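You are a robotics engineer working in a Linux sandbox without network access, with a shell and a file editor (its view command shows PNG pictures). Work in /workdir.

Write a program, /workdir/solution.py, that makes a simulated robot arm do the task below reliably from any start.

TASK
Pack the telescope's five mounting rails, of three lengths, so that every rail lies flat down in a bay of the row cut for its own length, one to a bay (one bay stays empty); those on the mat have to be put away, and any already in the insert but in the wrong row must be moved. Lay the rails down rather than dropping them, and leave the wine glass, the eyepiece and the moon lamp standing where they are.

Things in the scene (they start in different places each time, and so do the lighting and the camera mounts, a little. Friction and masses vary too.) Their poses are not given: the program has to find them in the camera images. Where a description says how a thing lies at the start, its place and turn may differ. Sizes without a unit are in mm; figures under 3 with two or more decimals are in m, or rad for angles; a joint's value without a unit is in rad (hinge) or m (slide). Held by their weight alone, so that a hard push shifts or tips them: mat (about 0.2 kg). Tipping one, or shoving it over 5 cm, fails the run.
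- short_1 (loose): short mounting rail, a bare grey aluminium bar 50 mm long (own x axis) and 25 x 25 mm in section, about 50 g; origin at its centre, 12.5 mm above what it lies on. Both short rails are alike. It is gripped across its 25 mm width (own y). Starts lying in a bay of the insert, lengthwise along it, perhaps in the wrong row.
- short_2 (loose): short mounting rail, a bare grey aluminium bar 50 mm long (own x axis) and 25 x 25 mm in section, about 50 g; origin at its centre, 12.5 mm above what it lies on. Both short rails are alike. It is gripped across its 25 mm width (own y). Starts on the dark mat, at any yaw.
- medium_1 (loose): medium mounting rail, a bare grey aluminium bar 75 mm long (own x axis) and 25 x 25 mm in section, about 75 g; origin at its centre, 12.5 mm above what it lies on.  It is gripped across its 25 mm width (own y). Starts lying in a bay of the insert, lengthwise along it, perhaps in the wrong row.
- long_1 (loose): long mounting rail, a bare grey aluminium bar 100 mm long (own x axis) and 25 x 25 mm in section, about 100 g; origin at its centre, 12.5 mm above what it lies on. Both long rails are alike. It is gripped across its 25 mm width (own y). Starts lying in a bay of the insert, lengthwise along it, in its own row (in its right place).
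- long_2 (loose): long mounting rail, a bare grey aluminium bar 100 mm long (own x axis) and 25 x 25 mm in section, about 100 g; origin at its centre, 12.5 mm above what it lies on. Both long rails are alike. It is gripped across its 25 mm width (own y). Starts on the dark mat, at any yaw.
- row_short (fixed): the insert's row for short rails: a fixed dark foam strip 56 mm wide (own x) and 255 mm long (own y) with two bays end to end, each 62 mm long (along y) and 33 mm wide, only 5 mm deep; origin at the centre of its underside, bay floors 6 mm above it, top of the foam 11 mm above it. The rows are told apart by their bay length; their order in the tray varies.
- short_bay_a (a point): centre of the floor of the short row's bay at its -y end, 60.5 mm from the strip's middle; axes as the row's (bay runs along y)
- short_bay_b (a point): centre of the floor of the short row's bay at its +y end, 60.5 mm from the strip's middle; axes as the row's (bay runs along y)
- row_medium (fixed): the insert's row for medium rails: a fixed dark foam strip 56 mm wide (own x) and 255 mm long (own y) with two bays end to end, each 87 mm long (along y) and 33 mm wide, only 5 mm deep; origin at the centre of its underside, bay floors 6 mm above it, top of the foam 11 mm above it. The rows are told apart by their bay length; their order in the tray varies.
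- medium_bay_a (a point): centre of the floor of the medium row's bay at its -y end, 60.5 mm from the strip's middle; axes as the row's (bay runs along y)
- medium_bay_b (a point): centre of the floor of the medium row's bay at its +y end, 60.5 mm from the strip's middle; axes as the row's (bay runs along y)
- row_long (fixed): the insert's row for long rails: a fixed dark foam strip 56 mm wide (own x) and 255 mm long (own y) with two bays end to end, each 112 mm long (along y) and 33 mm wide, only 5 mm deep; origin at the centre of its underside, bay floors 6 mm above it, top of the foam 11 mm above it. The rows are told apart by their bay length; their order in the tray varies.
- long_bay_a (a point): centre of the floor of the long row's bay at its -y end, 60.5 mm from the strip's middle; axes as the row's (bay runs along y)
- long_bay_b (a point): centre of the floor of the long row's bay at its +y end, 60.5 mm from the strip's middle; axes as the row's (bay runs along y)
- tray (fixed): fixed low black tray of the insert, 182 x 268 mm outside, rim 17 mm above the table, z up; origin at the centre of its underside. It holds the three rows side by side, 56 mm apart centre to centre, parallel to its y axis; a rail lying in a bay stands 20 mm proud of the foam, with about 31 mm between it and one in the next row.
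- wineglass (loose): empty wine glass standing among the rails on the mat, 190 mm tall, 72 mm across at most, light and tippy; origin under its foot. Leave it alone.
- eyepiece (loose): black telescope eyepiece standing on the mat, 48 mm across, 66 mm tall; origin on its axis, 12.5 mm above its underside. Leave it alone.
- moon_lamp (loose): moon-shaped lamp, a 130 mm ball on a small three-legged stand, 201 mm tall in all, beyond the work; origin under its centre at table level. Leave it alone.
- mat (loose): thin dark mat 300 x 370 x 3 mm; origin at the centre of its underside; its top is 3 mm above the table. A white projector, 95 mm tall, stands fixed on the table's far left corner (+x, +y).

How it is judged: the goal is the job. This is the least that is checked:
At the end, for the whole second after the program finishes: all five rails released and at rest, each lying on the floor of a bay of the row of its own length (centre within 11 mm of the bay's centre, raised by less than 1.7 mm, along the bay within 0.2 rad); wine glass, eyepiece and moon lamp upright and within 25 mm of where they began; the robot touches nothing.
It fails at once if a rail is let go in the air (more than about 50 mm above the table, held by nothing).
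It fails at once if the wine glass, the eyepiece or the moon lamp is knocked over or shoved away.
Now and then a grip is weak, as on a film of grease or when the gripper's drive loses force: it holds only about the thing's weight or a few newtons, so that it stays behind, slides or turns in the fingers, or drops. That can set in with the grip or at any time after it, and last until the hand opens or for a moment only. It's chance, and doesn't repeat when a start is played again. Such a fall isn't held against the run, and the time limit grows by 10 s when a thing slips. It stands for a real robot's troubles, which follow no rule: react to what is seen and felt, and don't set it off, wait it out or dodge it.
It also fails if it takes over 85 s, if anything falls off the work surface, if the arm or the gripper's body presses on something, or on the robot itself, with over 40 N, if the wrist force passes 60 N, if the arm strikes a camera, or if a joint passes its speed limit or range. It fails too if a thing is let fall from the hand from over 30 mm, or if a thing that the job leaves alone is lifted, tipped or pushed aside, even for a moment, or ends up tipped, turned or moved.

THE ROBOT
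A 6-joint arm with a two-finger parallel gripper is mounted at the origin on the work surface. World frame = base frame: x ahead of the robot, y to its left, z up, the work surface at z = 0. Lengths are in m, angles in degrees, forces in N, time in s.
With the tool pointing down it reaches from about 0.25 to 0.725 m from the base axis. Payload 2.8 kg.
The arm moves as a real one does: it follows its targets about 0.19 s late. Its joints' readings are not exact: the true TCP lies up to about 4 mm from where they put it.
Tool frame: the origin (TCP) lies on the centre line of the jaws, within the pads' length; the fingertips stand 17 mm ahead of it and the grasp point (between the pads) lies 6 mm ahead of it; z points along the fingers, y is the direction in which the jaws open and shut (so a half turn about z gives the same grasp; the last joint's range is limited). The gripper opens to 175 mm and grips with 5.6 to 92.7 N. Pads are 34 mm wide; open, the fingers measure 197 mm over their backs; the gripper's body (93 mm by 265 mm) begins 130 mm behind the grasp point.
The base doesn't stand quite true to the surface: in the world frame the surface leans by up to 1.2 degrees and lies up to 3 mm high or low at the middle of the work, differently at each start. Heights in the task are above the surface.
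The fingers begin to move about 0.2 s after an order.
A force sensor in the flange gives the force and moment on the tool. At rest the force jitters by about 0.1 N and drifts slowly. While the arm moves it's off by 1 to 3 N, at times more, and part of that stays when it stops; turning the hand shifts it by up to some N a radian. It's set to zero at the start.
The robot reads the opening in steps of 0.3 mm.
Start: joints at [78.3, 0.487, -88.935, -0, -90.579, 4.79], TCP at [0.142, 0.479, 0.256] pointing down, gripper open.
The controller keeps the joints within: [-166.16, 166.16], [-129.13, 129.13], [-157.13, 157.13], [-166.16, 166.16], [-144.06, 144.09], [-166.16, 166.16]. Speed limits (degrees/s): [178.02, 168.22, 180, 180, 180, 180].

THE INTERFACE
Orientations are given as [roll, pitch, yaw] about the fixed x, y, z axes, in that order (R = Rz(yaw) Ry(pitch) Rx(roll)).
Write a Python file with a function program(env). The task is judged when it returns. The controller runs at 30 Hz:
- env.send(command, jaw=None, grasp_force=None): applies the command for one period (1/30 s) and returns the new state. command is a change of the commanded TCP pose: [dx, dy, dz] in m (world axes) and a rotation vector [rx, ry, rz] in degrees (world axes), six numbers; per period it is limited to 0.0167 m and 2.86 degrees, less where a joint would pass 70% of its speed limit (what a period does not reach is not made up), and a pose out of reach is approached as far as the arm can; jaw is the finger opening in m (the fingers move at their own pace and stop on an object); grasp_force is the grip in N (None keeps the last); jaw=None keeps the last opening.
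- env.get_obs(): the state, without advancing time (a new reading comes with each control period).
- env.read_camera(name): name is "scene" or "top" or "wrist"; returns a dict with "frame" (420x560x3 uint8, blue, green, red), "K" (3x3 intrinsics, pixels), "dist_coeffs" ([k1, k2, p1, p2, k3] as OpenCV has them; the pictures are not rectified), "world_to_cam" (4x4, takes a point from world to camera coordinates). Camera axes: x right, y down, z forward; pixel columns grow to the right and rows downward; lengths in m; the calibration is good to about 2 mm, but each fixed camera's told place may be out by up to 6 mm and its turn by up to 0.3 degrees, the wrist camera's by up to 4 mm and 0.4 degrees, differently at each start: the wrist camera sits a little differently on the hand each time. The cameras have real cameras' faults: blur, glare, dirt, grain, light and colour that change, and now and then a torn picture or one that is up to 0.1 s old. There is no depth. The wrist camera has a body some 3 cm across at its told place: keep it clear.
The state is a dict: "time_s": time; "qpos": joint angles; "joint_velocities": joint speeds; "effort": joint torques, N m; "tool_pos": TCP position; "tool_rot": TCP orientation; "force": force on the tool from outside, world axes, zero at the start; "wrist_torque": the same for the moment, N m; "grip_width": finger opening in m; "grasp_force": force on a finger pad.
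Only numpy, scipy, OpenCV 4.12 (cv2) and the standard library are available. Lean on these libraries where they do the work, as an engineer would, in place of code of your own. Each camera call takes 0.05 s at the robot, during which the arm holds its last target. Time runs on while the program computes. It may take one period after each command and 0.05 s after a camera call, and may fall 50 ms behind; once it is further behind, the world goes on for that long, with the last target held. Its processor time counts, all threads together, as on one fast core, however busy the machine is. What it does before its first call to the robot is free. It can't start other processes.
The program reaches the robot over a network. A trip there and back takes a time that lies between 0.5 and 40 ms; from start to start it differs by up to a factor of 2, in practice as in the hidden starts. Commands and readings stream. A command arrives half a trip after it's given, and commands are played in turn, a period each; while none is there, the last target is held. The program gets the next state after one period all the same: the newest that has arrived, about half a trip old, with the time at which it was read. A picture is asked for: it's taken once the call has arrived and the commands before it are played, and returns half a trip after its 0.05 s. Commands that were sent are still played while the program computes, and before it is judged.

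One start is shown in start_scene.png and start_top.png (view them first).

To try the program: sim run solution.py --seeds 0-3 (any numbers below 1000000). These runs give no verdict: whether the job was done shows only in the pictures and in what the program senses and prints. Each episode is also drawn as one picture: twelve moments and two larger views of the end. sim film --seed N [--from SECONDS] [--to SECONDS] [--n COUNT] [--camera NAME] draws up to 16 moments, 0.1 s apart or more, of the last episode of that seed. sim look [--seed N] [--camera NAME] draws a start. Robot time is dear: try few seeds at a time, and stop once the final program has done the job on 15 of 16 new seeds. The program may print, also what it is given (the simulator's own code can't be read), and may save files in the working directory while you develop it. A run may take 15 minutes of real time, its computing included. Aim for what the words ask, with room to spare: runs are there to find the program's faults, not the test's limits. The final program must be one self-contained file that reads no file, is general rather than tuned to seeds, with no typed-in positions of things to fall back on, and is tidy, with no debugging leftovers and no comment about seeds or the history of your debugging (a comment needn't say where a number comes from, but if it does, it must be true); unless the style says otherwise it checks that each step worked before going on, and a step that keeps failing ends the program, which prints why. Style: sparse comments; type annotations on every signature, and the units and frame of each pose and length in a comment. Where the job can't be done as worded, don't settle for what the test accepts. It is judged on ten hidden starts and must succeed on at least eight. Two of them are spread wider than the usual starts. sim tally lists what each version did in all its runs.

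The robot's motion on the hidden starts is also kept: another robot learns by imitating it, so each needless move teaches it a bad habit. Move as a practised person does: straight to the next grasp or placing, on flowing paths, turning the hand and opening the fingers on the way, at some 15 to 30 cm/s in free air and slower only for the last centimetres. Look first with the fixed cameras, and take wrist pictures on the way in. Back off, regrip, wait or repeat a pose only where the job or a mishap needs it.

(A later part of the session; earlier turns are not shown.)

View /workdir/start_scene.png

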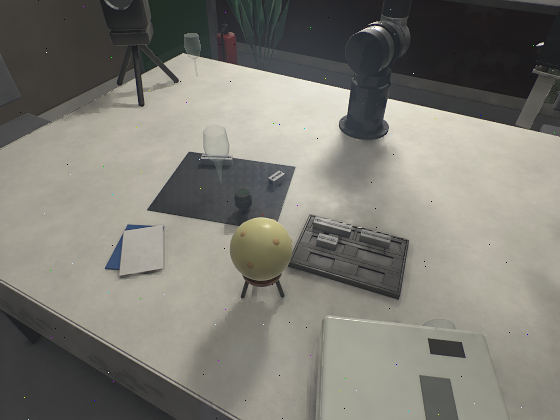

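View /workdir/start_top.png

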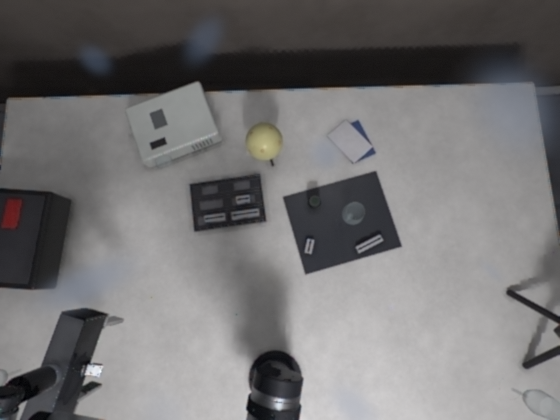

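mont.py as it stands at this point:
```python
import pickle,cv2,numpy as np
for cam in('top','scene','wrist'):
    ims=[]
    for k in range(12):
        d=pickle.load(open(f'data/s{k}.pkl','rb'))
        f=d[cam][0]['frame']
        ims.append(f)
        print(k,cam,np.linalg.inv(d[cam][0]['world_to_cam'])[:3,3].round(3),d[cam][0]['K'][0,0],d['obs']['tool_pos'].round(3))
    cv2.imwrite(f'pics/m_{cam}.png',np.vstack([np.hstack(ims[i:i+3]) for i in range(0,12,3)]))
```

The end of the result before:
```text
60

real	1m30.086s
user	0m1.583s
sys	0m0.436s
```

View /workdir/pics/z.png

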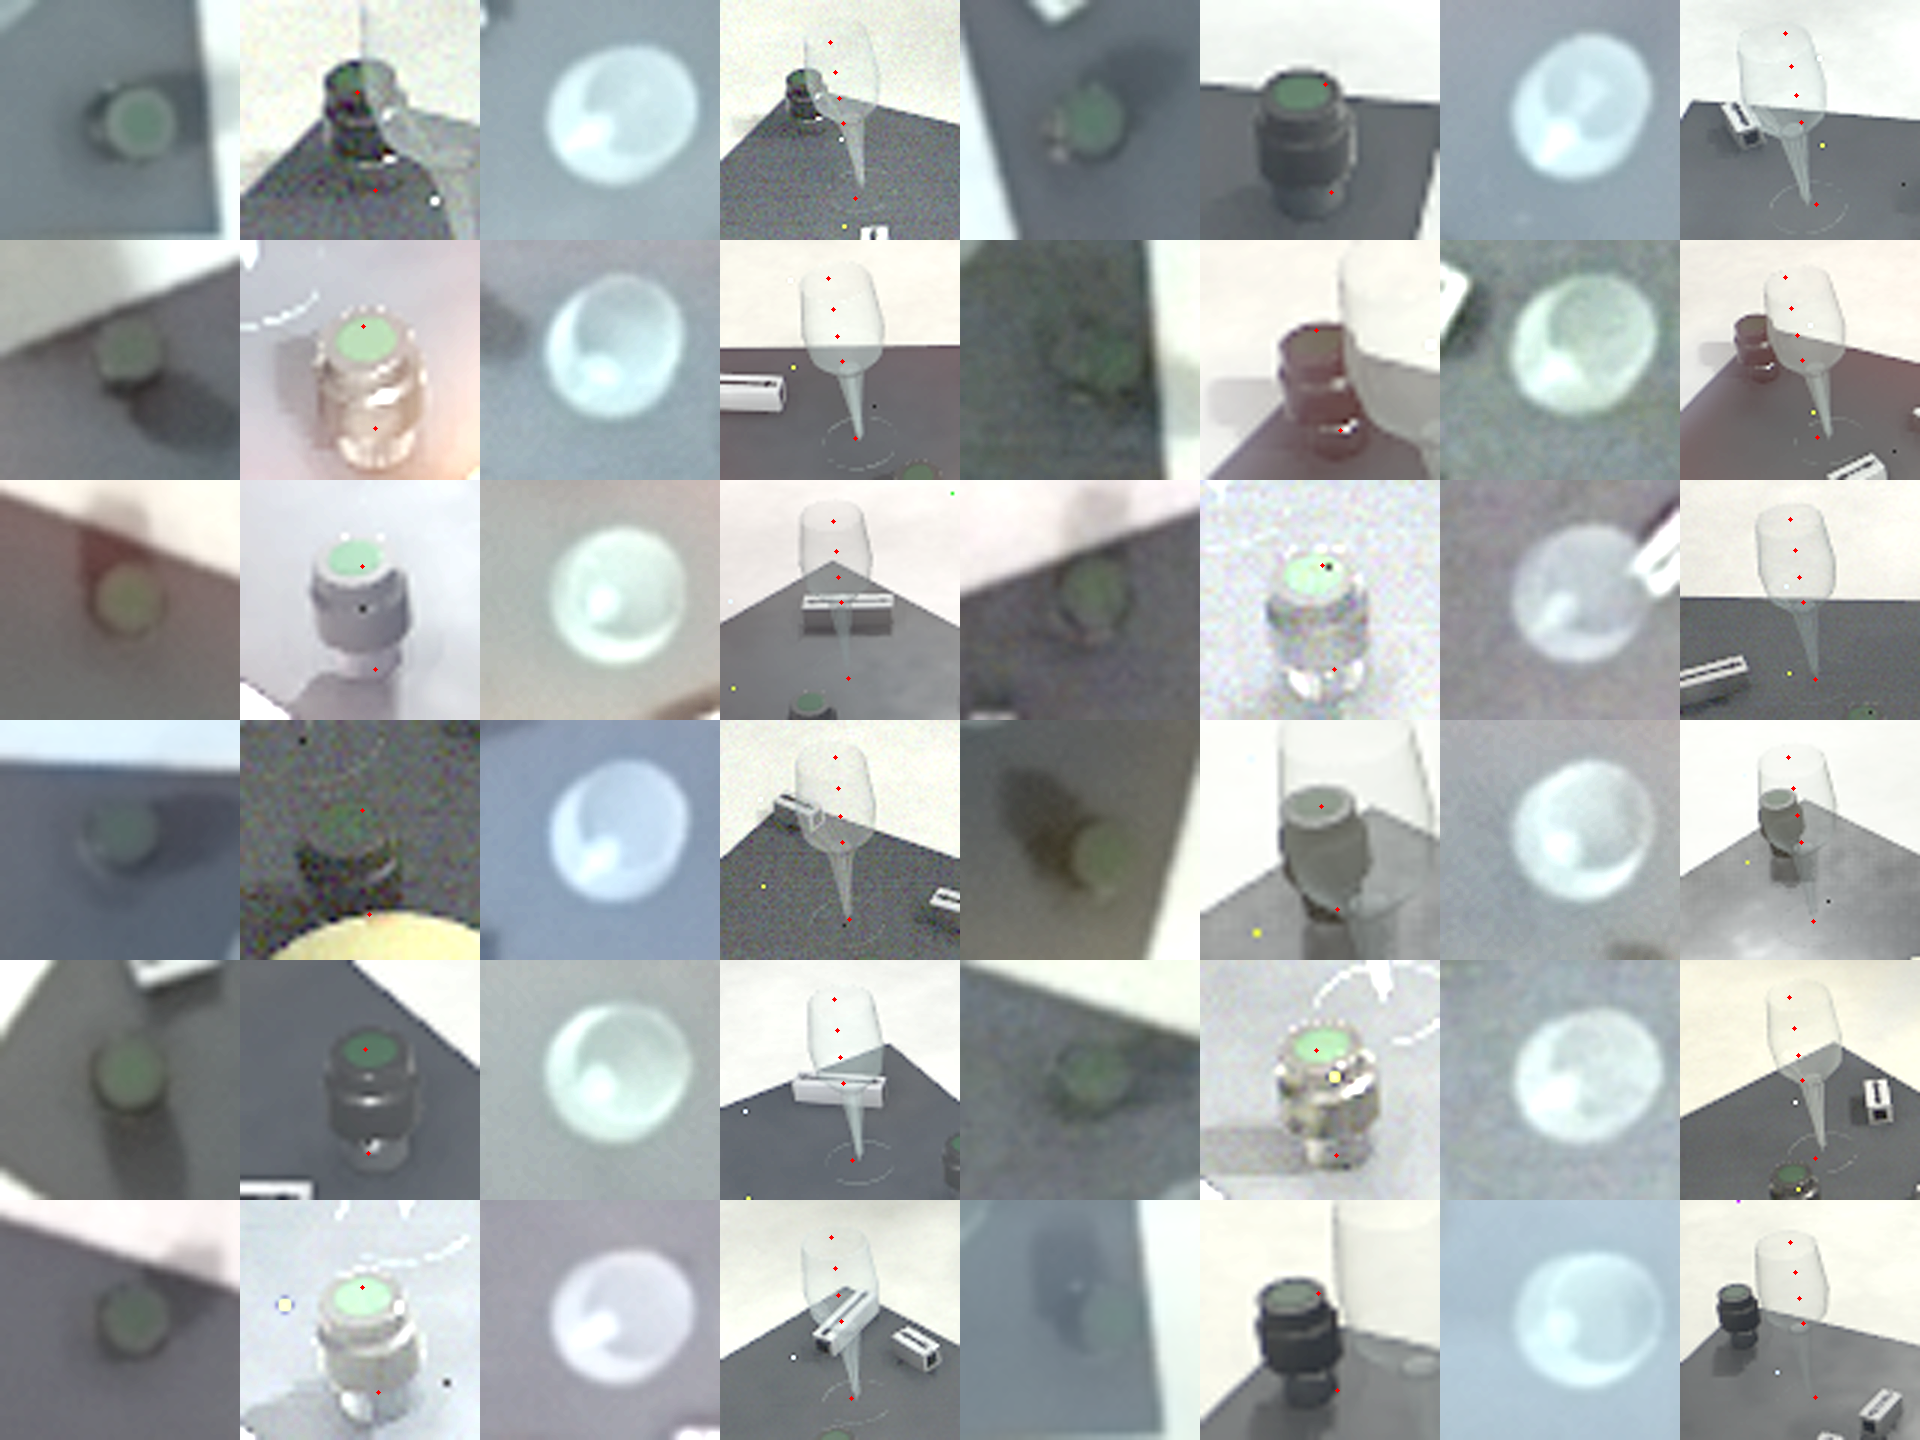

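```bash
cd /workdir; cat > part1.py <<'E'
"""Pack five mounting rails into the bays cut for their lengths.

Lengths are in m, angles in rad, forces in N, unless a comment says otherwise.
A *pose* is a 4x4 matrix that takes points from a thing's own frame to the frame named.
A *station* is a pose of the hand, [x, y, z, yaw, tilt]: the TCP in the world frame, with
R = Rz(yaw) Ry(tilt) Rx(pi). Tilt leans the hand about the jaw axis, so the pads stay upright.
"""
from __future__ import annotations

import itertools
from dataclasses import dataclass, field
from typing import Any, Callable, Iterator, Sequence

import cv2
import numpy as np
from scipy.interpolate import BSpline
from scipy.spatial.transform import Rotation

Array = np.ndarray
cv2.setNumThreads(1)

# Rails, tray and mat: m, each in its own frame. A rail runs along its x, a bay along the tray's y.
SHORT, MEDIUM, LONG = 0.050, 0.075, 0.100
SECTION = 0.025
GROOVE_WIDTH, GROOVE_INSET, SCREW_RADIUS, SCREW_INSET = 0.005, 0.004, 0.0043, 0.012
TRAY_SIZE, RIM_Z, FOAM_Z, FLOOR_Z = np.array([0.182, 0.268]), 0.017, 0.011, 0.006
ROW_X, BAY_Y, BAY_WIDTH, BAY_SPARE = (-0.056, 0.0, 0.056), (-0.0605, 0.0605), 0.033, 0.012
MAT_SIZE, MAT_Z = np.array([0.300, 0.370]), 0.003

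# Things to leave alone: (height above the table, radius) in m.
GLASS_BOWL = ((0.105, 0.026), (0.125, 0.036), (0.150, 0.036), (0.172, 0.034), (0.193, 0.032))
GLASS_STEM = ((0.006, 0.036), (0.030, 0.008), (0.055, 0.008), (0.080, 0.012))
EYEPIECE = ((0.020, 0.024), (0.045, 0.024), (0.069, 0.024))
LAMP_BALL, LAMP_STAND = (0.136, 0.065), ((0.005, 0.065), (0.060, 0.050))

# The hand: m, tool frame. Boxes are (low corner, high corner).
TIP_Z, PAD_HALF, FINGER_THICKNESS, FINGER_ROOT_Z = 0.017, 0.017, 0.011, -0.122
HAND_BOXES = (((-0.034, -0.133, -0.250), (0.034, 0.133, FINGER_ROOT_Z)),  # body
              ((-0.082, -0.022, -0.170), (-0.030, 0.022, -0.118)),  # fitting on its side
              ((0.055, -0.018, -0.243), (0.092, 0.018, -0.207)),  # camera
              ((-0.045, -0.045, -0.440), (0.045, 0.045, -0.250)))  # wrist


class Failure(Exception):
    """A step that cannot be completed."""


# ---------------------------------------------------------------- geometry

def make_pose(position: Sequence[float], yaw: float = 0.0, pitch: float = 0.0) -> Array:
    pose = np.eye(4)
    pose[:3, :3] = Rotation.from_euler("ZY", [yaw, pitch]).as_matrix()
    pose[:3, 3] = position
    return pose


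def displacement(twist: Array) -> Array:
    """Pose from a shift (m) and a rotation vector (rad)."""
    pose = make_pose(twist[:3])
    pose[:3, :3] = cv2.Rodrigues(twist[3:])[0]
    return pose


def apply(pose: Array, points: Array) -> Array:
    return np.asarray(points) @ pose[:3, :3].T + pose[:3, 3]


def heading(pose: Array) -> tuple[float, float]:
    """Yaw and pitch of a pose's x axis."""
    return float(np.arctan2(pose[1, 0], pose[0, 0])), float(-np.arcsin(pose[2, 0]))


def wrap(angle: Array | float, period: float = 2 * np.pi) -> Array:
    return (angle + period / 2) % period - period / 2


def corners(low: Sequence[float], high: Sequence[float]) -> Array:
    return np.array(list(itertools.product(*zip(low, high))))


def rings(centre: Array, profile: Sequence[tuple[float, float]], count: int = 14) -> Array:
    """Points on an upright round thing that stands at centre."""
    turn = np.linspace(0, 2 * np.pi, count, endpoint=False)
    return np.vstack([np.c_[r * np.cos(turn), r * np.sin(turn), np.full(count, z)]
                      for z, r in profile]) + centre


def finger_boxes(opening: float) -> list[tuple[Sequence[float], Sequence[float]]]:
    inner, outer = opening / 2, opening / 2 + FINGER_THICKNESS
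    return [((-PAD_HALF, inner, FINGER_ROOT_Z), (PAD_HALF, outer, TIP_Z)),
            ((-PAD_HALF, -outer, FINGER_ROOT_Z), (PAD_HALF, -inner, TIP_Z))]


@dataclass(eq=False)
class Rail:
    length: float  # m
    pose: Array  # its centre, world frame
    packed: bool = False
    tries: int = 0

    @property
    def half(self) -> Array:
        return np.array([self.length, SECTION, SECTION]) / 2

    def outline(self) -> Array:
        """Corners, world frame."""
        return apply(self.pose, corners(-self.half, self.half))


@dataclass
class Tray:
    pose: Array  # centre of its underside, world frame
    rows: tuple[float, ...] = ()  # m, the rail length that each row of ROW_X is cut for

    def bays(self, length: float) -> list[Array]:
        """Poses (tray frame) of a rail of this length lying in either of its bays."""
        x = ROW_X[self.rows.index(length)]
        return [make_pose((x, y, FLOOR_Z + SECTION / 2), np.pi / 2) for y in BAY_Y]

    def overhang(self, rail: Rail) -> float:
        """How far (m) a rail sticks out of the nearer of its own bays; negative if inside."""
        room = np.array([rail.length + BAY_SPARE, BAY_WIDTH]) / 2
        return min(float((np.abs(apply(np.linalg.inv(self.pose @ bay), rail.outline())[:, :2])
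                          - room).max()) for bay in self.bays(rail.length))

    def covers(self, point: Array) -> bool:
        return bool((np.abs(apply(np.linalg.inv(self.pose), point)[:2]) < TRAY_SIZE / 2).all())


# ---------------------------------------------------------------- pictures

class View:
    """A picture with its calibration."""

    def __init__(self, shot: dict[str, Any]) -> None:
        self.colour = shot["frame"].astype(np.float32)
        self.grey = np.ascontiguousarray(self.colour[..., 1])  # green has no colour fringes
        self.K = np.asarray(shot["K"], float)
        self.distortion = np.asarray(shot["dist_coeffs"], float)
        self.to_camera = np.asarray(shot["world_to_cam"], float)

    def eye(self, pose: Array) -> Array:
        """The camera's place in the frame of a world pose."""
        return np.linalg.inv(self.to_camera @ pose)[:3, 3]

    def project(self, points: Array) -> tuple[Array, Array]:
        """Pixels of world points, and their derivatives by the points (pixels per m)."""
        pixels, jacobian = cv2.projectPoints(apply(self.to_camera, points), np.zeros(3),
                                             np.zeros(3), self.K, self.distortion)
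        return pixels[:, 0], jacobian[:, 3:6].reshape(-1, 2, 3) @ self.to_camera[:3, :3]

    def rectify(self, image: Array, plane: Array, half: Sequence[float], step: float) -> Array:
        """The image on the xy plane of a world pose, out to +-half, step m per pixel."""
        nx, ny = (int(round(h / step)) for h in half)
        grid = np.array([[step, 0, -nx * step], [0, step, -ny * step], [0, 0, 0], [0, 0, 1]])
        homography = (self.to_camera @ plane @ grid)[:3]
        maps = cv2.initUndistortRectifyMap(self.K, self.distortion, np.linalg.inv(homography),
                                           np.eye(3), (2 * nx + 1, 2 * ny + 1), cv2.CV_32FC1)
        return cv2.remap(image, *maps, cv2.INTER_LINEAR, borderMode=cv2.BORDER_REPLICATE)

    def cover(self, solids: Sequence[Array], grow: int = 3) -> Array:
        """Mask of the pixels that convex solids (world points) hide, grown by some pixels."""
        mask = np.zeros(self.grey.shape, np.uint8)
        for solid in solids:
            pixels = np.clip(self.project(solid)[0], -2000, 2000).round().astype(np.int32)
            cv2.fillConvexPoly(mask, cv2.convexHull(pixels), 1)
        return cv2.dilate(mask, np.ones((2 * grow + 1,) * 2, np.uint8))


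def blur(image: Array, sigma: float) -> Array:
    return cv2.GaussianBlur(image, (0, 0), sigma)


def pattern(half: Sequence[float], step: float, patches: Sequence[Sequence[float]]) -> Array:
    """A template out to +-half: the sum of rectangles (x, y, size x, size y, value)."""
    x, y = (np.arange(-round(h / step), round(h / step) + 1) * step for h in half)
    return np.float32(sum(value * np.outer(np.clip((sy / 2 - np.abs(y - cy)) / step + 0.5, 0, 1),
                                           np.clip((sx / 2 - np.abs(x - cx)) / step + 0.5, 0, 1))
                          for cx, cy, sx, sy, value in patches))


def search(view: View, image: Array, plane: Array, half: Sequence[float], step: float,
           template: Array, yaws: Sequence[float], count: int = 1) -> list[tuple[float, Array]]:
    """Best matches (score, world pose) of a template on a plane, at up to count places per yaw."""
    found = []
    for yaw in yaws:
        turned = plane @ make_pose((0, 0, 0), yaw)
        score = cv2.matchTemplate(view.rectify(image, turned, half, step), template,
                                  cv2.TM_CCOEFF_NORMED)
        for _ in range(count):
            _, best, _, place = cv2.minMaxLoc(score)
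            xy = (np.array(place) - (np.array(score.shape[::-1]) - 1) / 2) * step
            found.append((best, turned @ make_pose((*xy, 0))))
            cv2.circle(score, place, min(template.shape) // 2, -1, -1)
    return sorted(found, key=lambda match: -match[0])


# Edges are arrays (n, 3, 3) in a thing's own frame: point (m), direction, way to the bright side.

def edge(start: Sequence[float], end: Sequence[float], bright: Sequence[float],
         spacing: float) -> Array:
    run = np.subtract(end, start)
    count = max(int(np.linalg.norm(run) / spacing), 1)
    points = start + np.outer((np.arange(count) + 0.5) / count, run)
    return np.stack(np.broadcast_arrays(points, run, bright), 1)


def rectangle_edges(centre: Sequence[float], half: Sequence[float], outside: int, spacing: float,
                    height: Callable[[Array, Array], float]) -> Array:
    """Sides of a rectangle that is bright outside (1) or inside (-1), at height(point, normal)."""
    sides = []
    for axis, sign in itertools.product((0, 1), (1, -1)):
        normal, run = sign * np.eye(3)[axis], np.eye(3)[1 - axis] * (half[1 - axis] - 0.002)
        middle = np.array([*centre, 0.0]) + normal * half[axis]
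        middle[2] = height(middle, normal)
        sides.append(edge(middle - run, middle + run, outside * normal, spacing))
    return np.concatenate(sides)


def tray_edges(tray: Tray, eye: Array) -> Array:
    """The tray's outline and its bays' floors as seen from eye (tray frame)."""
    parts = [rectangle_edges((0, 0), TRAY_SIZE / 2, 1, 0.009,
                             lambda p, n: 0.0 if (eye - p) @ n > 0 else RIM_Z)]
    for (x, length), y in itertools.product(zip(ROW_X, tray.rows), BAY_Y):
        parts.append(rectangle_edges((x, y), (BAY_WIDTH / 2, (length + BAY_SPARE) / 2), -1, 0.006,
                                     lambda p, n: FOAM_Z if (eye - p) @ n > 0 else FLOOR_Z))
    return np.concatenate(parts)


def rail_edges(length: float, eye: Array, grooved: bool = True) -> Array:
    """A rail's outline, and the groove and screws on its top, as seen from eye (rail frame)."""
    top = SECTION / 2
    parts = [rectangle_edges((0, 0), (length / 2, top), -1, 0.003,
                             lambda p, n: -top if (eye - p) @ n > 0 else top)]
    for sign in (1, -1) if grooved else ():
        run, y = length / 2 - SCREW_INSET - SCREW_RADIUS, sign * GROOVE_WIDTH / 2
        parts.append(edge((-run, y, top), (run, y, top), (0, sign, 0), 0.0025))
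        x = sign * (length / 2 - GROOVE_INSET)
        parts.append(edge((x, -0.0015, top), (x, 0.0015, top), (sign, 0, 0), 0.0007))
        for turn in np.radians([55, 75, 105, 125, -55, -75, -105, -125]):
            out = np.array([np.cos(turn), np.sin(turn), 0])
            point = (sign * (length / 2 - SCREW_INSET), 0, top) + SCREW_RADIUS * out
            parts.append(np.array([[point, (-out[1], out[0], 0), out]]))
    return np.concatenate(parts)


def hand_edges(opening: float) -> Array:
    """Outline of the open fingers and of the body in the wrist picture (tool frame)."""
    parts = [edge((0.0305, -0.030, -0.1475), (0.0305, 0.030, -0.1475), (1, 0, 0), 0.003)]
    for sign in (1, -1):
        pad, back = sign * opening / 2, sign * (opening / 2 + 0.0105)
        parts += [edge((-0.013, pad, TIP_Z), (0.013, pad, TIP_Z), (0, -sign, 0), 0.002),
                  edge((-0.016, pad, 0.014), (-0.016, pad, -0.030), (0, -sign, 0), 0.003),
                  edge((PAD_HALF, back, 0.012), (PAD_HALF, back, -0.060), (1, 0, 0), 0.005)]
    return np.concatenate(parts)


def sample(image: Array, pixels: Array) -> Array:
    return cv2.remap(image, pixels.astype(np.float32), None, cv2.INTER_LINEAR,
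                     borderMode=cv2.BORDER_REPLICATE)


def fit(view: View, pose: Array, edges: Array, spread: Sequence[float], reach: int,
        hidden: Array | None = None) -> tuple[Array, float]:
    """Move a world pose until its edges lie on the picture's; also gives the share that do.

    spread is the pose's uncertainty along and about its own axes (m, rad), reach how many
    pixels off it may start, hidden a mask of pixels to ignore.
    """
    smooth = blur(view.grey, 0.7)
    usable = np.zeros(smooth.shape, np.float32)
    usable[3:-3, 3:-3] = 1 if hidden is None else 1 - hidden[3:-3, 3:-3]
    points, twist, stiffness = edges[:, 0], np.zeros(6), np.diag(np.asarray(spread) ** -2.0)
    for first, span in ((True, 4), (False, 3), (False, 2)):
        moved = pose @ displacement(twist)
        pixels, jacobian = view.project(apply(moved, points))
        jacobian = jacobian @ moved[:3, :3]
        along, bright = (np.einsum("nij,nj->ni", jacobian, edges[:, k]) for k in (1, 2))
        normal = along[:, ::-1] * (1, -1) / (np.linalg.norm(along, axis=1, keepdims=True) + 1e-9)
        normal *= np.sign((normal * bright).sum(1, keepdims=True))
        shift = coarse_shift(smooth, usable, pixels, normal, reach) if first else np.zeros(2)
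        seen = sample(usable, (pixels + shift)[None])[0] > 0.99
        if seen.sum() < 20:
            return pose, 0.0
        offset, strength = nearest_edge(smooth, pixels + shift, normal, span)
        pull = np.einsum("ni,nij->nj", normal, jacobian)
        rows = np.c_[pull, np.cross(points, pull)]
        target, error = offset + normal @ shift + rows @ twist, offset
        for _ in range(5):
            weight = seen * strength / (1 + (error / (span / 3)) ** 2)
            twist = np.linalg.solve(rows.T * weight @ rows + stiffness, rows.T @ (weight * target))
            error = target - rows @ twist
    return pose @ displacement(twist), float(np.mean((np.abs(error) < 1.2)[seen] * (strength > 0.4)[seen]))


def contrast(dark: Array, bright: Array) -> Array:
    """0 for no edge or one the wrong way round, 1 for a clear one."""
    return np.clip((bright - dark) / (0.12 * (bright + dark) + 4), 0, 1)


def coarse_shift(image: Array, usable: Array, pixels: Array, normal: Array, reach: int) -> Array:
    """The shift (pixels) that puts most edge points on an edge."""
    steps = np.arange(-reach, reach + 1, 2)
    shifts = np.array(list(itertools.product(steps, steps)))
    places = pixels + shifts[:, None]
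    dark, bright = (sample(image, places + side * normal) for side in (-1.5, 1.5))
    score = ((contrast(dark, bright) - 0.5 * contrast(bright, dark)) * sample(usable, places)).sum(1)
    return shifts[np.argmax(score)].astype(float)


def nearest_edge(image: Array, pixels: Array, normal: Array, span: int) -> tuple[Array, Array]:
    """Offset (pixels, along the normal) and contrast of the steepest rise near each point."""
    steps = np.arange(-span - 1.5, span + 1.6, 0.5)
    profile = sample(image, pixels[:, None] + steps[:, None] * normal[:, None])
    rise = profile[:, 4:] - profile[:, :-4]
    row, peak = np.arange(len(pixels)), rise[:, 1:-1].argmax(1) + 1
    before, top, after = (rise[row, peak + k] for k in (-1, 0, 1))
    fraction = np.clip((after - before) / (2 * np.maximum(2 * top - before - after, 1e-3)), -1, 1)
    strength = contrast(profile[row, peak], profile[row, peak + 4]) * (top >= np.maximum(before, after))
    return steps[peak + 2] + 0.5 * fraction, strength


def uncertainty(xy: float, z: float, lean: float, yaw: float) -> Array:
    """A spread for fit() from m, m, degrees and degrees."""
    return np.array([xy, xy, z, *np.radians([lean, lean, yaw])])


# ---------------------------------------------------------------- the first look

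@dataclass
class Scene:
    tray: Tray
    rails: list[Rail]
    glass: Array  # where each of these stands on the table: m, world frame
    eyepiece: Array
    lamp: Array


WORK_CENTRE, WORK_HALF = (0.55, -0.05), 0.62  # m, world frame: the arm's reach ahead of it


def find_slab(top: View, darkness: Array, size: Array, height: float) -> Array:
    """World pose of the underside of a dark rectangle on the pale table."""
    step = 0.008
    template = pattern(size / 2 + 0.024, step, [(0, 0, *size, 1)])
    score, pose = search(top, darkness, make_pose((*WORK_CENTRE, height)), (WORK_HALF,) * 2, step,
                         template, np.radians(np.arange(-90, 90, 5)))[0]
    edges = rectangle_edges((0, 0), size / 2, 1, 0.008, lambda p, n: 0.0)
    pose, support = fit(top, pose, edges, uncertainty(0.02, 1e-4, 0.01, 5), 2)
    if support < 0.4:
        raise Failure(f"no dark {size[0]:.3f} x {size[1]:.3f} m rectangle in the top picture")
    return pose @ make_pose((0, 0, -height))


def rail_pattern(length: float, step: float, grooved: bool = True) -> Array:
    patches = [(0, 0, length, SECTION, 1),
               (0, 0, length - 2 * GROOVE_INSET, GROOVE_WIDTH * 1.2, -0.9 * grooved)]
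    return pattern((length / 2 + 0.007, SECTION / 2 + 0.006), step, patches)


def find_rails(top: View, plane: Array, half: Sequence[float], lengths: Sequence[float],
               yaws: Sequence[float]) -> list[Rail]:
    """One rail of each length, longest first, with its top face on the plane (world pose)."""
    step, image, rails = 0.0025, top.grey.copy(), []
    for length in lengths:
        template = blur(rail_pattern(length, step), 0.8)
        score, pose = search(top, image, plane, half, step, template, yaws)[0]
        if score < 0.5:
            raise Failure(f"no {length * 1000:.0f} mm rail in the top picture")
        _, pose = search(top, image, pose, (length / 2 + 0.012, 0.024), 0.001,
                         blur(rail_pattern(length, 0.001), 2.0), np.radians(np.arange(-4, 5)))[0]
        rails.append(Rail(length, pose @ make_pose((0, 0, -SECTION / 2))))
        image = cv2.inpaint(image, top.cover([rails[-1].outline()], 1), 2, cv2.INPAINT_TELEA)
    return rails


def read_rows(view: View, tray: Tray, hidden: Array) -> tuple[float, ...]:
    """The order of the rows that best explains the pale bay floors."""
    step, half = 0.002, TRAY_SIZE / 2 - 0.012
    plane = tray.pose @ make_pose((0, 0, FOAM_Z))
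    seen = np.float32(view.rectify(hidden, plane, half, step) == 0)

    def detail(image: Array) -> Array:
        return (image - blur(image * seen, 10) / (blur(seen, 10) + 1e-6))[seen > 0]

    def likeness(rows: Sequence[float]) -> float:
        floors = [(x, y, BAY_WIDTH, length + BAY_SPARE, 1)
                  for x, length in zip(ROW_X, rows) for y in BAY_Y]
        return float(np.corrcoef(picture, detail(blur(pattern(half, step, floors), 1)))[0, 1])

    picture = detail(np.log(view.rectify(view.grey, plane, half, step) + 5))
    return max(itertools.permutations((SHORT, MEDIUM, LONG)), key=likeness)


def spot_map(view: View, image: Array, plane: Array, half: Sequence[float], step: float,
             radius: float) -> Array:
    """How much a disc exceeds the image on all sides of it, over a plane (world pose)."""
    flat = view.rectify(image, plane, half, step)
    size = int(1.6 * radius / step) + 1
    x, y = np.meshgrid(*[np.arange(-size, size + 1) * step / radius] * 2)
    distance, quarter = np.hypot(x, y), np.floor(np.arctan2(y, x) / (np.pi / 2)) % 4
    parts = [distance < 0.95] + [(distance > 1.1) & (distance < 1.6) & (quarter == k) for k in range(4)]
    disc, *around = (cv2.filter2D(flat, -1, np.float32(part / part.sum())) for part in parts)
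    return disc - (np.max(around, 0) + np.mean(around, 0)) / 2


def peak(score: Array, plane: Array, step: float) -> Array:
    """The table point (world frame) under the best score of a map over a plane."""
    xy = (np.array(cv2.minMaxLoc(score)[3]) - (np.array(score.shape[::-1]) - 1) / 2) * step
    return apply(plane, (*xy, 0)) * (1, 1, 0)


def find_glass(top: View, mat: Array, rails: Sequence[Rail]) -> Array:
    step, height = 0.002, 0.150
    plane = mat @ make_pose((0, 0, height))
    on_mat = top.cover([apply(mat, corners((*(0.01 - MAT_SIZE / 2), 0), (*(MAT_SIZE / 2 - 0.01), 0)))], 0)
    clear = (on_mat > top.cover([rail.outline() for rail in rails], 1)).astype(np.float32)
    image = np.log(top.grey + 5)
    image = np.where(clear > 0, image, blur(image * clear, 8) / (blur(clear, 8) + 1e-6))
    score = spot_map(top, image, plane, MAT_SIZE / 2, step, 0.038)
    score *= top.rectify(np.float32(on_mat), plane, MAT_SIZE / 2, step)
    if score.max() < 0.03:
        raise Failure("no wine glass in the top picture")
    return peak(score, plane, step)


def find_eyepiece(views: Sequence[View], mat: Array, solids: Sequence[Array]) -> Array:
    """By its green lens, in all the views together; solids are things that it is not."""
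    step, half, total = 0.003, MAT_SIZE / 2 + 0.03, 0.0
    plane = mat @ make_pose((0, 0, EYEPIECE[-1][0]))
    for view in views:
        blue, green, red = cv2.split(np.log(blur(view.colour, 1.0) + 10))
        dark = view.grey < 2 * np.median(view.rectify(view.grey, mat, MAT_SIZE / 2, 0.01))
        dark = blur(np.float32(dark & (view.cover(solids, 1) == 0)), 1.0)
        score = spot_map(view, green - (blue + red) / 2, plane, half, step, 0.016)
        total = total + blur(np.maximum(score, 0) * view.rectify(dark, plane, half, step) ** 2, 1.5)
    return peak(total, plane, step)


def find_lamp(top: View) -> Array:
    step, plane = 0.004, make_pose((*WORK_CENTRE, LAMP_BALL[0]))
    blue, green, red = cv2.split(np.log(top.colour + 20))
    score = spot_map(top, np.minimum(green, red) - blue, plane, (WORK_HALF,) * 2, step, LAMP_BALL[1])
    if score.max() < 0.05:
        raise Failure("no moon lamp in the top picture")
    return peak(score, plane, step)


def survey(top: View, side: View) -> Scene:
    """Find everything from the two fixed cameras."""
    smooth = blur(top.grey, 0.8) + 5
    table = blur(cv2.morphologyEx(smooth, cv2.MORPH_CLOSE, np.ones((131, 131), np.uint8)), 10)
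    darkness = np.clip(np.log(table / smooth) - 0.2, 0, 0.5)
    mat = find_slab(top, darkness, MAT_SIZE, MAT_Z)
    darkness[top.cover([apply(mat, corners((*-MAT_SIZE / 2, 0), (*MAT_SIZE / 2, 0)))], 1) > 0] = 0
    tray = Tray(find_slab(top, darkness, TRAY_SIZE, FOAM_Z))

    stowed = find_rails(top, tray.pose @ make_pose((0, 0, FLOOR_Z + SECTION), np.pi / 2),
                        TRAY_SIZE[::-1] / 2 + 0.005, (LONG, MEDIUM, SHORT), [0.0])
    hidden = top.cover([rail.outline() for rail in stowed], 1)
    tray.rows = read_rows(top, tray, hidden)
    for rail in stowed:
        rail.packed = tray.overhang(rail) < SECTION / 2
    off_mat = 1 - top.cover([apply(mat, corners((*(-MAT_SIZE / 2 - 0.05), 0), (*(MAT_SIZE / 2 + 0.05), 0)))])
    loose = find_rails(top, mat @ make_pose((0, 0, MAT_Z + SECTION)), (0.29, 0.26), (LONG, SHORT),
                       np.radians(np.arange(0, 180, 6)), hidden)

    glass, lamp = find_glass(top, mat, loose), find_lamp(top)
    solids = [rail.outline() for rail in loose] + [rings(glass, GLASS_BOWL)]
    return Scene(tray, stowed + loose, glass, find_eyepiece((top, side), mat, solids), lamp)
E
python3 - <<'E'
s=open('/workdir/part1.py').read()
s=s.replace('''    off_mat = 1 - top.cover([apply(mat, corners((*(-MAT_SIZE / 2 - 0.05), 0), (*(MAT_SIZE / 2 + 0.05), 0)))])
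''','')
s=s.replace('''np.radians(np.arange(0, 180, 6)), hidden)''','''np.radians(np.arange(0, 180, 6)), stowed)''')
s=s.replace('''               yaws: Sequence[float]) -> list[Rail]:''','''               yaws: Sequence[float], known: Sequence[Rail] = ()) -> list[Rail]:''')
s=s.replace('''    step, image, rails = 0.0025, top.grey.copy(), []
    for length in lengths:
''','''    step, rails = 0.0025, []
    for length in lengths:
        taken = top.cover([rail.outline() for rail in (*known, *rails)], 1)
        image = cv2.inpaint(top.grey.astype(np.uint8), taken, 2, cv2.INPAINT_TELEA)
''').replace('''        image = cv2.inpaint(image, top.cover([rails[-1].outline()], 1), 2, cv2.INPAINT_TELEA)
''','').replace("score = cv2.matchTemplate(view.rectify(image, turned, half, step), template,","score = cv2.matchTemplate(np.float32(view.rectify(image, turned, half, step)), template,")
open('/workdir/part1.py','w').write(s)
E
cat > t1.py <<'E'
import sys,time,pickle,glob,importlib,numpy as np,cv2
S=importlib.import_module(sys.argv[1])
def med(l):
    c=dict(l[0]);c['frame']=np.median([x['frame'] for x in l],0);return S.View(c)
def starts():
    for k in range(12):
        d=pickle.load(open(f'data/s{k}.pkl','rb'));yield f's{k}',med(d['top']),med(d['scene'])
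    d=pickle.load(open('data/s3.pkl','rb'));ref=d['top'][0]
    C=np.mean([pickle.load(open(f'data/s{k}.pkl','rb'))['top'][0]['world_to_cam'] for k in range(12)],0)
    u,_,v=np.linalg.svd(C[:3,:3]);C[:3,:3]=u@v
    for f in sorted(glob.glob('looks/top_*.png')):
        c=dict(ref);c['frame']=cv2.imread(f);c['world_to_cam']=C;v=S.View(c);yield f[10:-4],v,v
ims=[];scenes={}
for n,top,side in starts():
    t=time.process_time()
    try: sc=S.survey(top,side)
    except S.Failure as e: print(n,e);sc=None
    t=time.process_time()-t
    im=cv2.resize((255*(top.colour/np.percentile(top.colour,90))**.7).clip(0,255).astype(np.uint8)[110:330,140:440],None,fx=1.6,fy=1.6,interpolation=cv2.INTER_CUBIC)
    def P(p): return ((top.project(np.atleast_2d(p))[0]-[140,110]+.5)*1.6*16-8).astype(np.int32)
    def poly(p,col): cv2.polylines(im,[cv2.convexHull(P(p))],True,col,1,cv2.LINE_AA,4)
    if sc:
        scenes[n]=sc
        for r in sc.rails: poly(r.outline(),(0,255,0) if r.packed else (0,0,255))
        for L in sc.tray.rows:
            for b in sc.tray.bays(L): poly(S.apply(sc.tray.pose@b,S.corners((-L/2-.006,-.0165,-.01),(L/2+.006,.0165,-.01))),(255,200,0))
        poly(S.rings(sc.glass,S.GLASS_BOWL),(255,0,255));poly(S.rings(sc.eyepiece,S.EYEPIECE[-1:]),(0,255,255));poly(S.rings(sc.lamp,[S.LAMP_BALL]),(255,0,0))
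    cv2.putText(im,f'{n} {t:.2f}',(5,20),0,.6,(0,0,255),2);ims.append(im)
pickle.dump(scenes,open('scenes.pkl','wb'))
while len(ims)%20: ims.append(ims[0]*0)
for g in range(0,len(ims),20): cv2.imwrite(f'pics/t{g//20}.png',np.vstack([np.hstack(ims[i:i+4]) for i in range(g,g+20,4)]))
E
OMP_NUM_THREADS=1 OPENBLAS_NUM_THREADS=1 python3 t1.py part1
```

View /workdir/pics/t0.png

```text
s0 no dark 0.300 x 0.370 m rectangle in the top picture
s1 no dark 0.182 x 0.268 m rectangle in the top picture
s2 no dark 0.300 x 0.370 m rectangle in the top picture
s3 no dark 0.300 x 0.370 m rectangle in the top picture
s4 no dark 0.182 x 0.268 m rectangle in the top picture
s5 no dark 0.182 x 0.268 m rectangle in the top picture
s6 no dark 0.182 x 0.268 m rectangle in the top picture
s7 no dark 0.182 x 0.268 m rectangle in the top picture
s8 no dark 0.300 x 0.370 m rectangle in the top picture
s9 no dark 0.182 x 0.268 m rectangle in the top picture
s10 no dark 0.182 x 0.268 m rectangle in the top picture
s11 no dark 0.182 x 0.268 m rectangle in the top picture
100 no dark 0.182 x 0.268 m rectangle in the top picture
101 no dark 0.300 x 0.370 m rectangle in the top picture
102 no dark 0.182 x 0.268 m rectangle in the top picture
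103 no dark 0.182 x 0.268 m rectangle in the top picture
104 no dark 0.182 x 0.268 m rectangle in the top picture
105 no dark 0.182 x 0.268 m rectangle in the top picture
106 no dark 0.182 x 0.268 m rectangle in the top picture
107 no dark 0.182 x 0.268 m rectangle in the top picture
108 no dark 0.182 x 0.268 m rectangle in the top picture
109 no dark 0.182 x 0.268 m rectangle in the top picture
110 no dark 0.300 x 0.370 m rectangle in the top picture
111 no dark 0.300 x 0.370 m rectangle in the top picture
112 no dark 0.300 x 0.370 m rectangle in the top picture
113 no dark 0.182 x 0.268 m rectangle in the top picture
114 no dark 0.300 x 0.370 m rectangle in the top picture
115 no dark 0.300 x 0.370 m rectangle in the top picture
116 no dark 0.182 x 0.268 m rectangle in the top picture
117 no dark 0.182 x 0.268 m rectangle in the top picture
118 no dark 0.182 x 0.268 m rectangle in the top picture
119 no dark 0.182 x 0.268 m rectangle in the top picture
120 no dark 0.182 x 0.268 m rectangle in the top picture
121 no dark 0.182 x 0.268 m rectangle in the top picture
122 no dark 0.300 x 0.370 m rectangle in the top picture
123 no dark 0.300 x 0.370 m rectangle in the top picture
124 no dark 0.182 x 0.268 m rectangle in the top picture
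125 no dark 0.182 x 0.268 m rectangle in the top picture
126 no dark 0.182 x 0.268 m rectangle in the top picture
127 no dark 0.182 x 0.268 m rectangle in the top picture
128 no dark 0.182 x 0.268 m rectangle in the top picture
129 no dark 0.182 x 0.268 m rectangle in the top picture
130 no dark 0.182 x 0.268 m rectangle in the top picture
131 no dark 0.182 x 0.268 m rectangle in the top picture
132 no dark 0.182 x 0.268 m rectangle in the top picture
133 no dark 0.182 x 0.268 m rectangle in the top picture
134 no dark 0.300 x 0.370 m rectangle in the top picture
135 no dark 0.182 x 0.268 m rectangle in the top picture
136 no dark 0.300 x 0.370 m rectangle in the top picture
137 no dark 0.300 x 0.370 m rectangle in the top picture
138 no dark 0.300 x 0.370 m rectangle in the top picture
139 no dark 0.300 x 0.370 m rectangle in the top picture
140 no dark 0.300 x 0.370 m rectangle in the top picture
141 no dark 0.182 x 0.268 m rectangle in the top picture
142 no dark 0.182 x 0.268 m rectangle in the top picture
143 no dark 0.182 x 0.268 m rectangle in the top picture
144 no dark 0.182 x 0.268 m rectangle in the top picture
145 no dark 0.300 x 0.370 m rectangle in the top picture
146 no dark 0.182 x 0.268 m rectangle in the top picture
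147 no dark 0.182 x 0.268 m rectangle in the top picture
148 no dark 0.300 x 0.370 m rectangle in the top picture
149 no dark 0.182 x 0.268 m rectangle in the top picture
150 no dark 0.182 x 0.268 m rectangle in the top picture
151 no dark 0.182 x 0.268 m rectangle in the top picture
152 no dark 0.300 x 0.370 m rectangle in the top picture
153 no dark 0.182 x 0.268 m rectangle in the top picture
154 no dark 0.182 x 0.268 m rectangle in the top picture
155 no dark 0.300 x 0.370 m rectangle in the top picture
156 no dark 0.182 x 0.268 m rectangle in the top picture
157 no dark 0.182 x 0.268 m rectangle in the top picture
158 no dark 0.182 x 0.268 m rectangle in the top picture
159 no dark 0.182 x 0.268 m rectangle in the top picture
```

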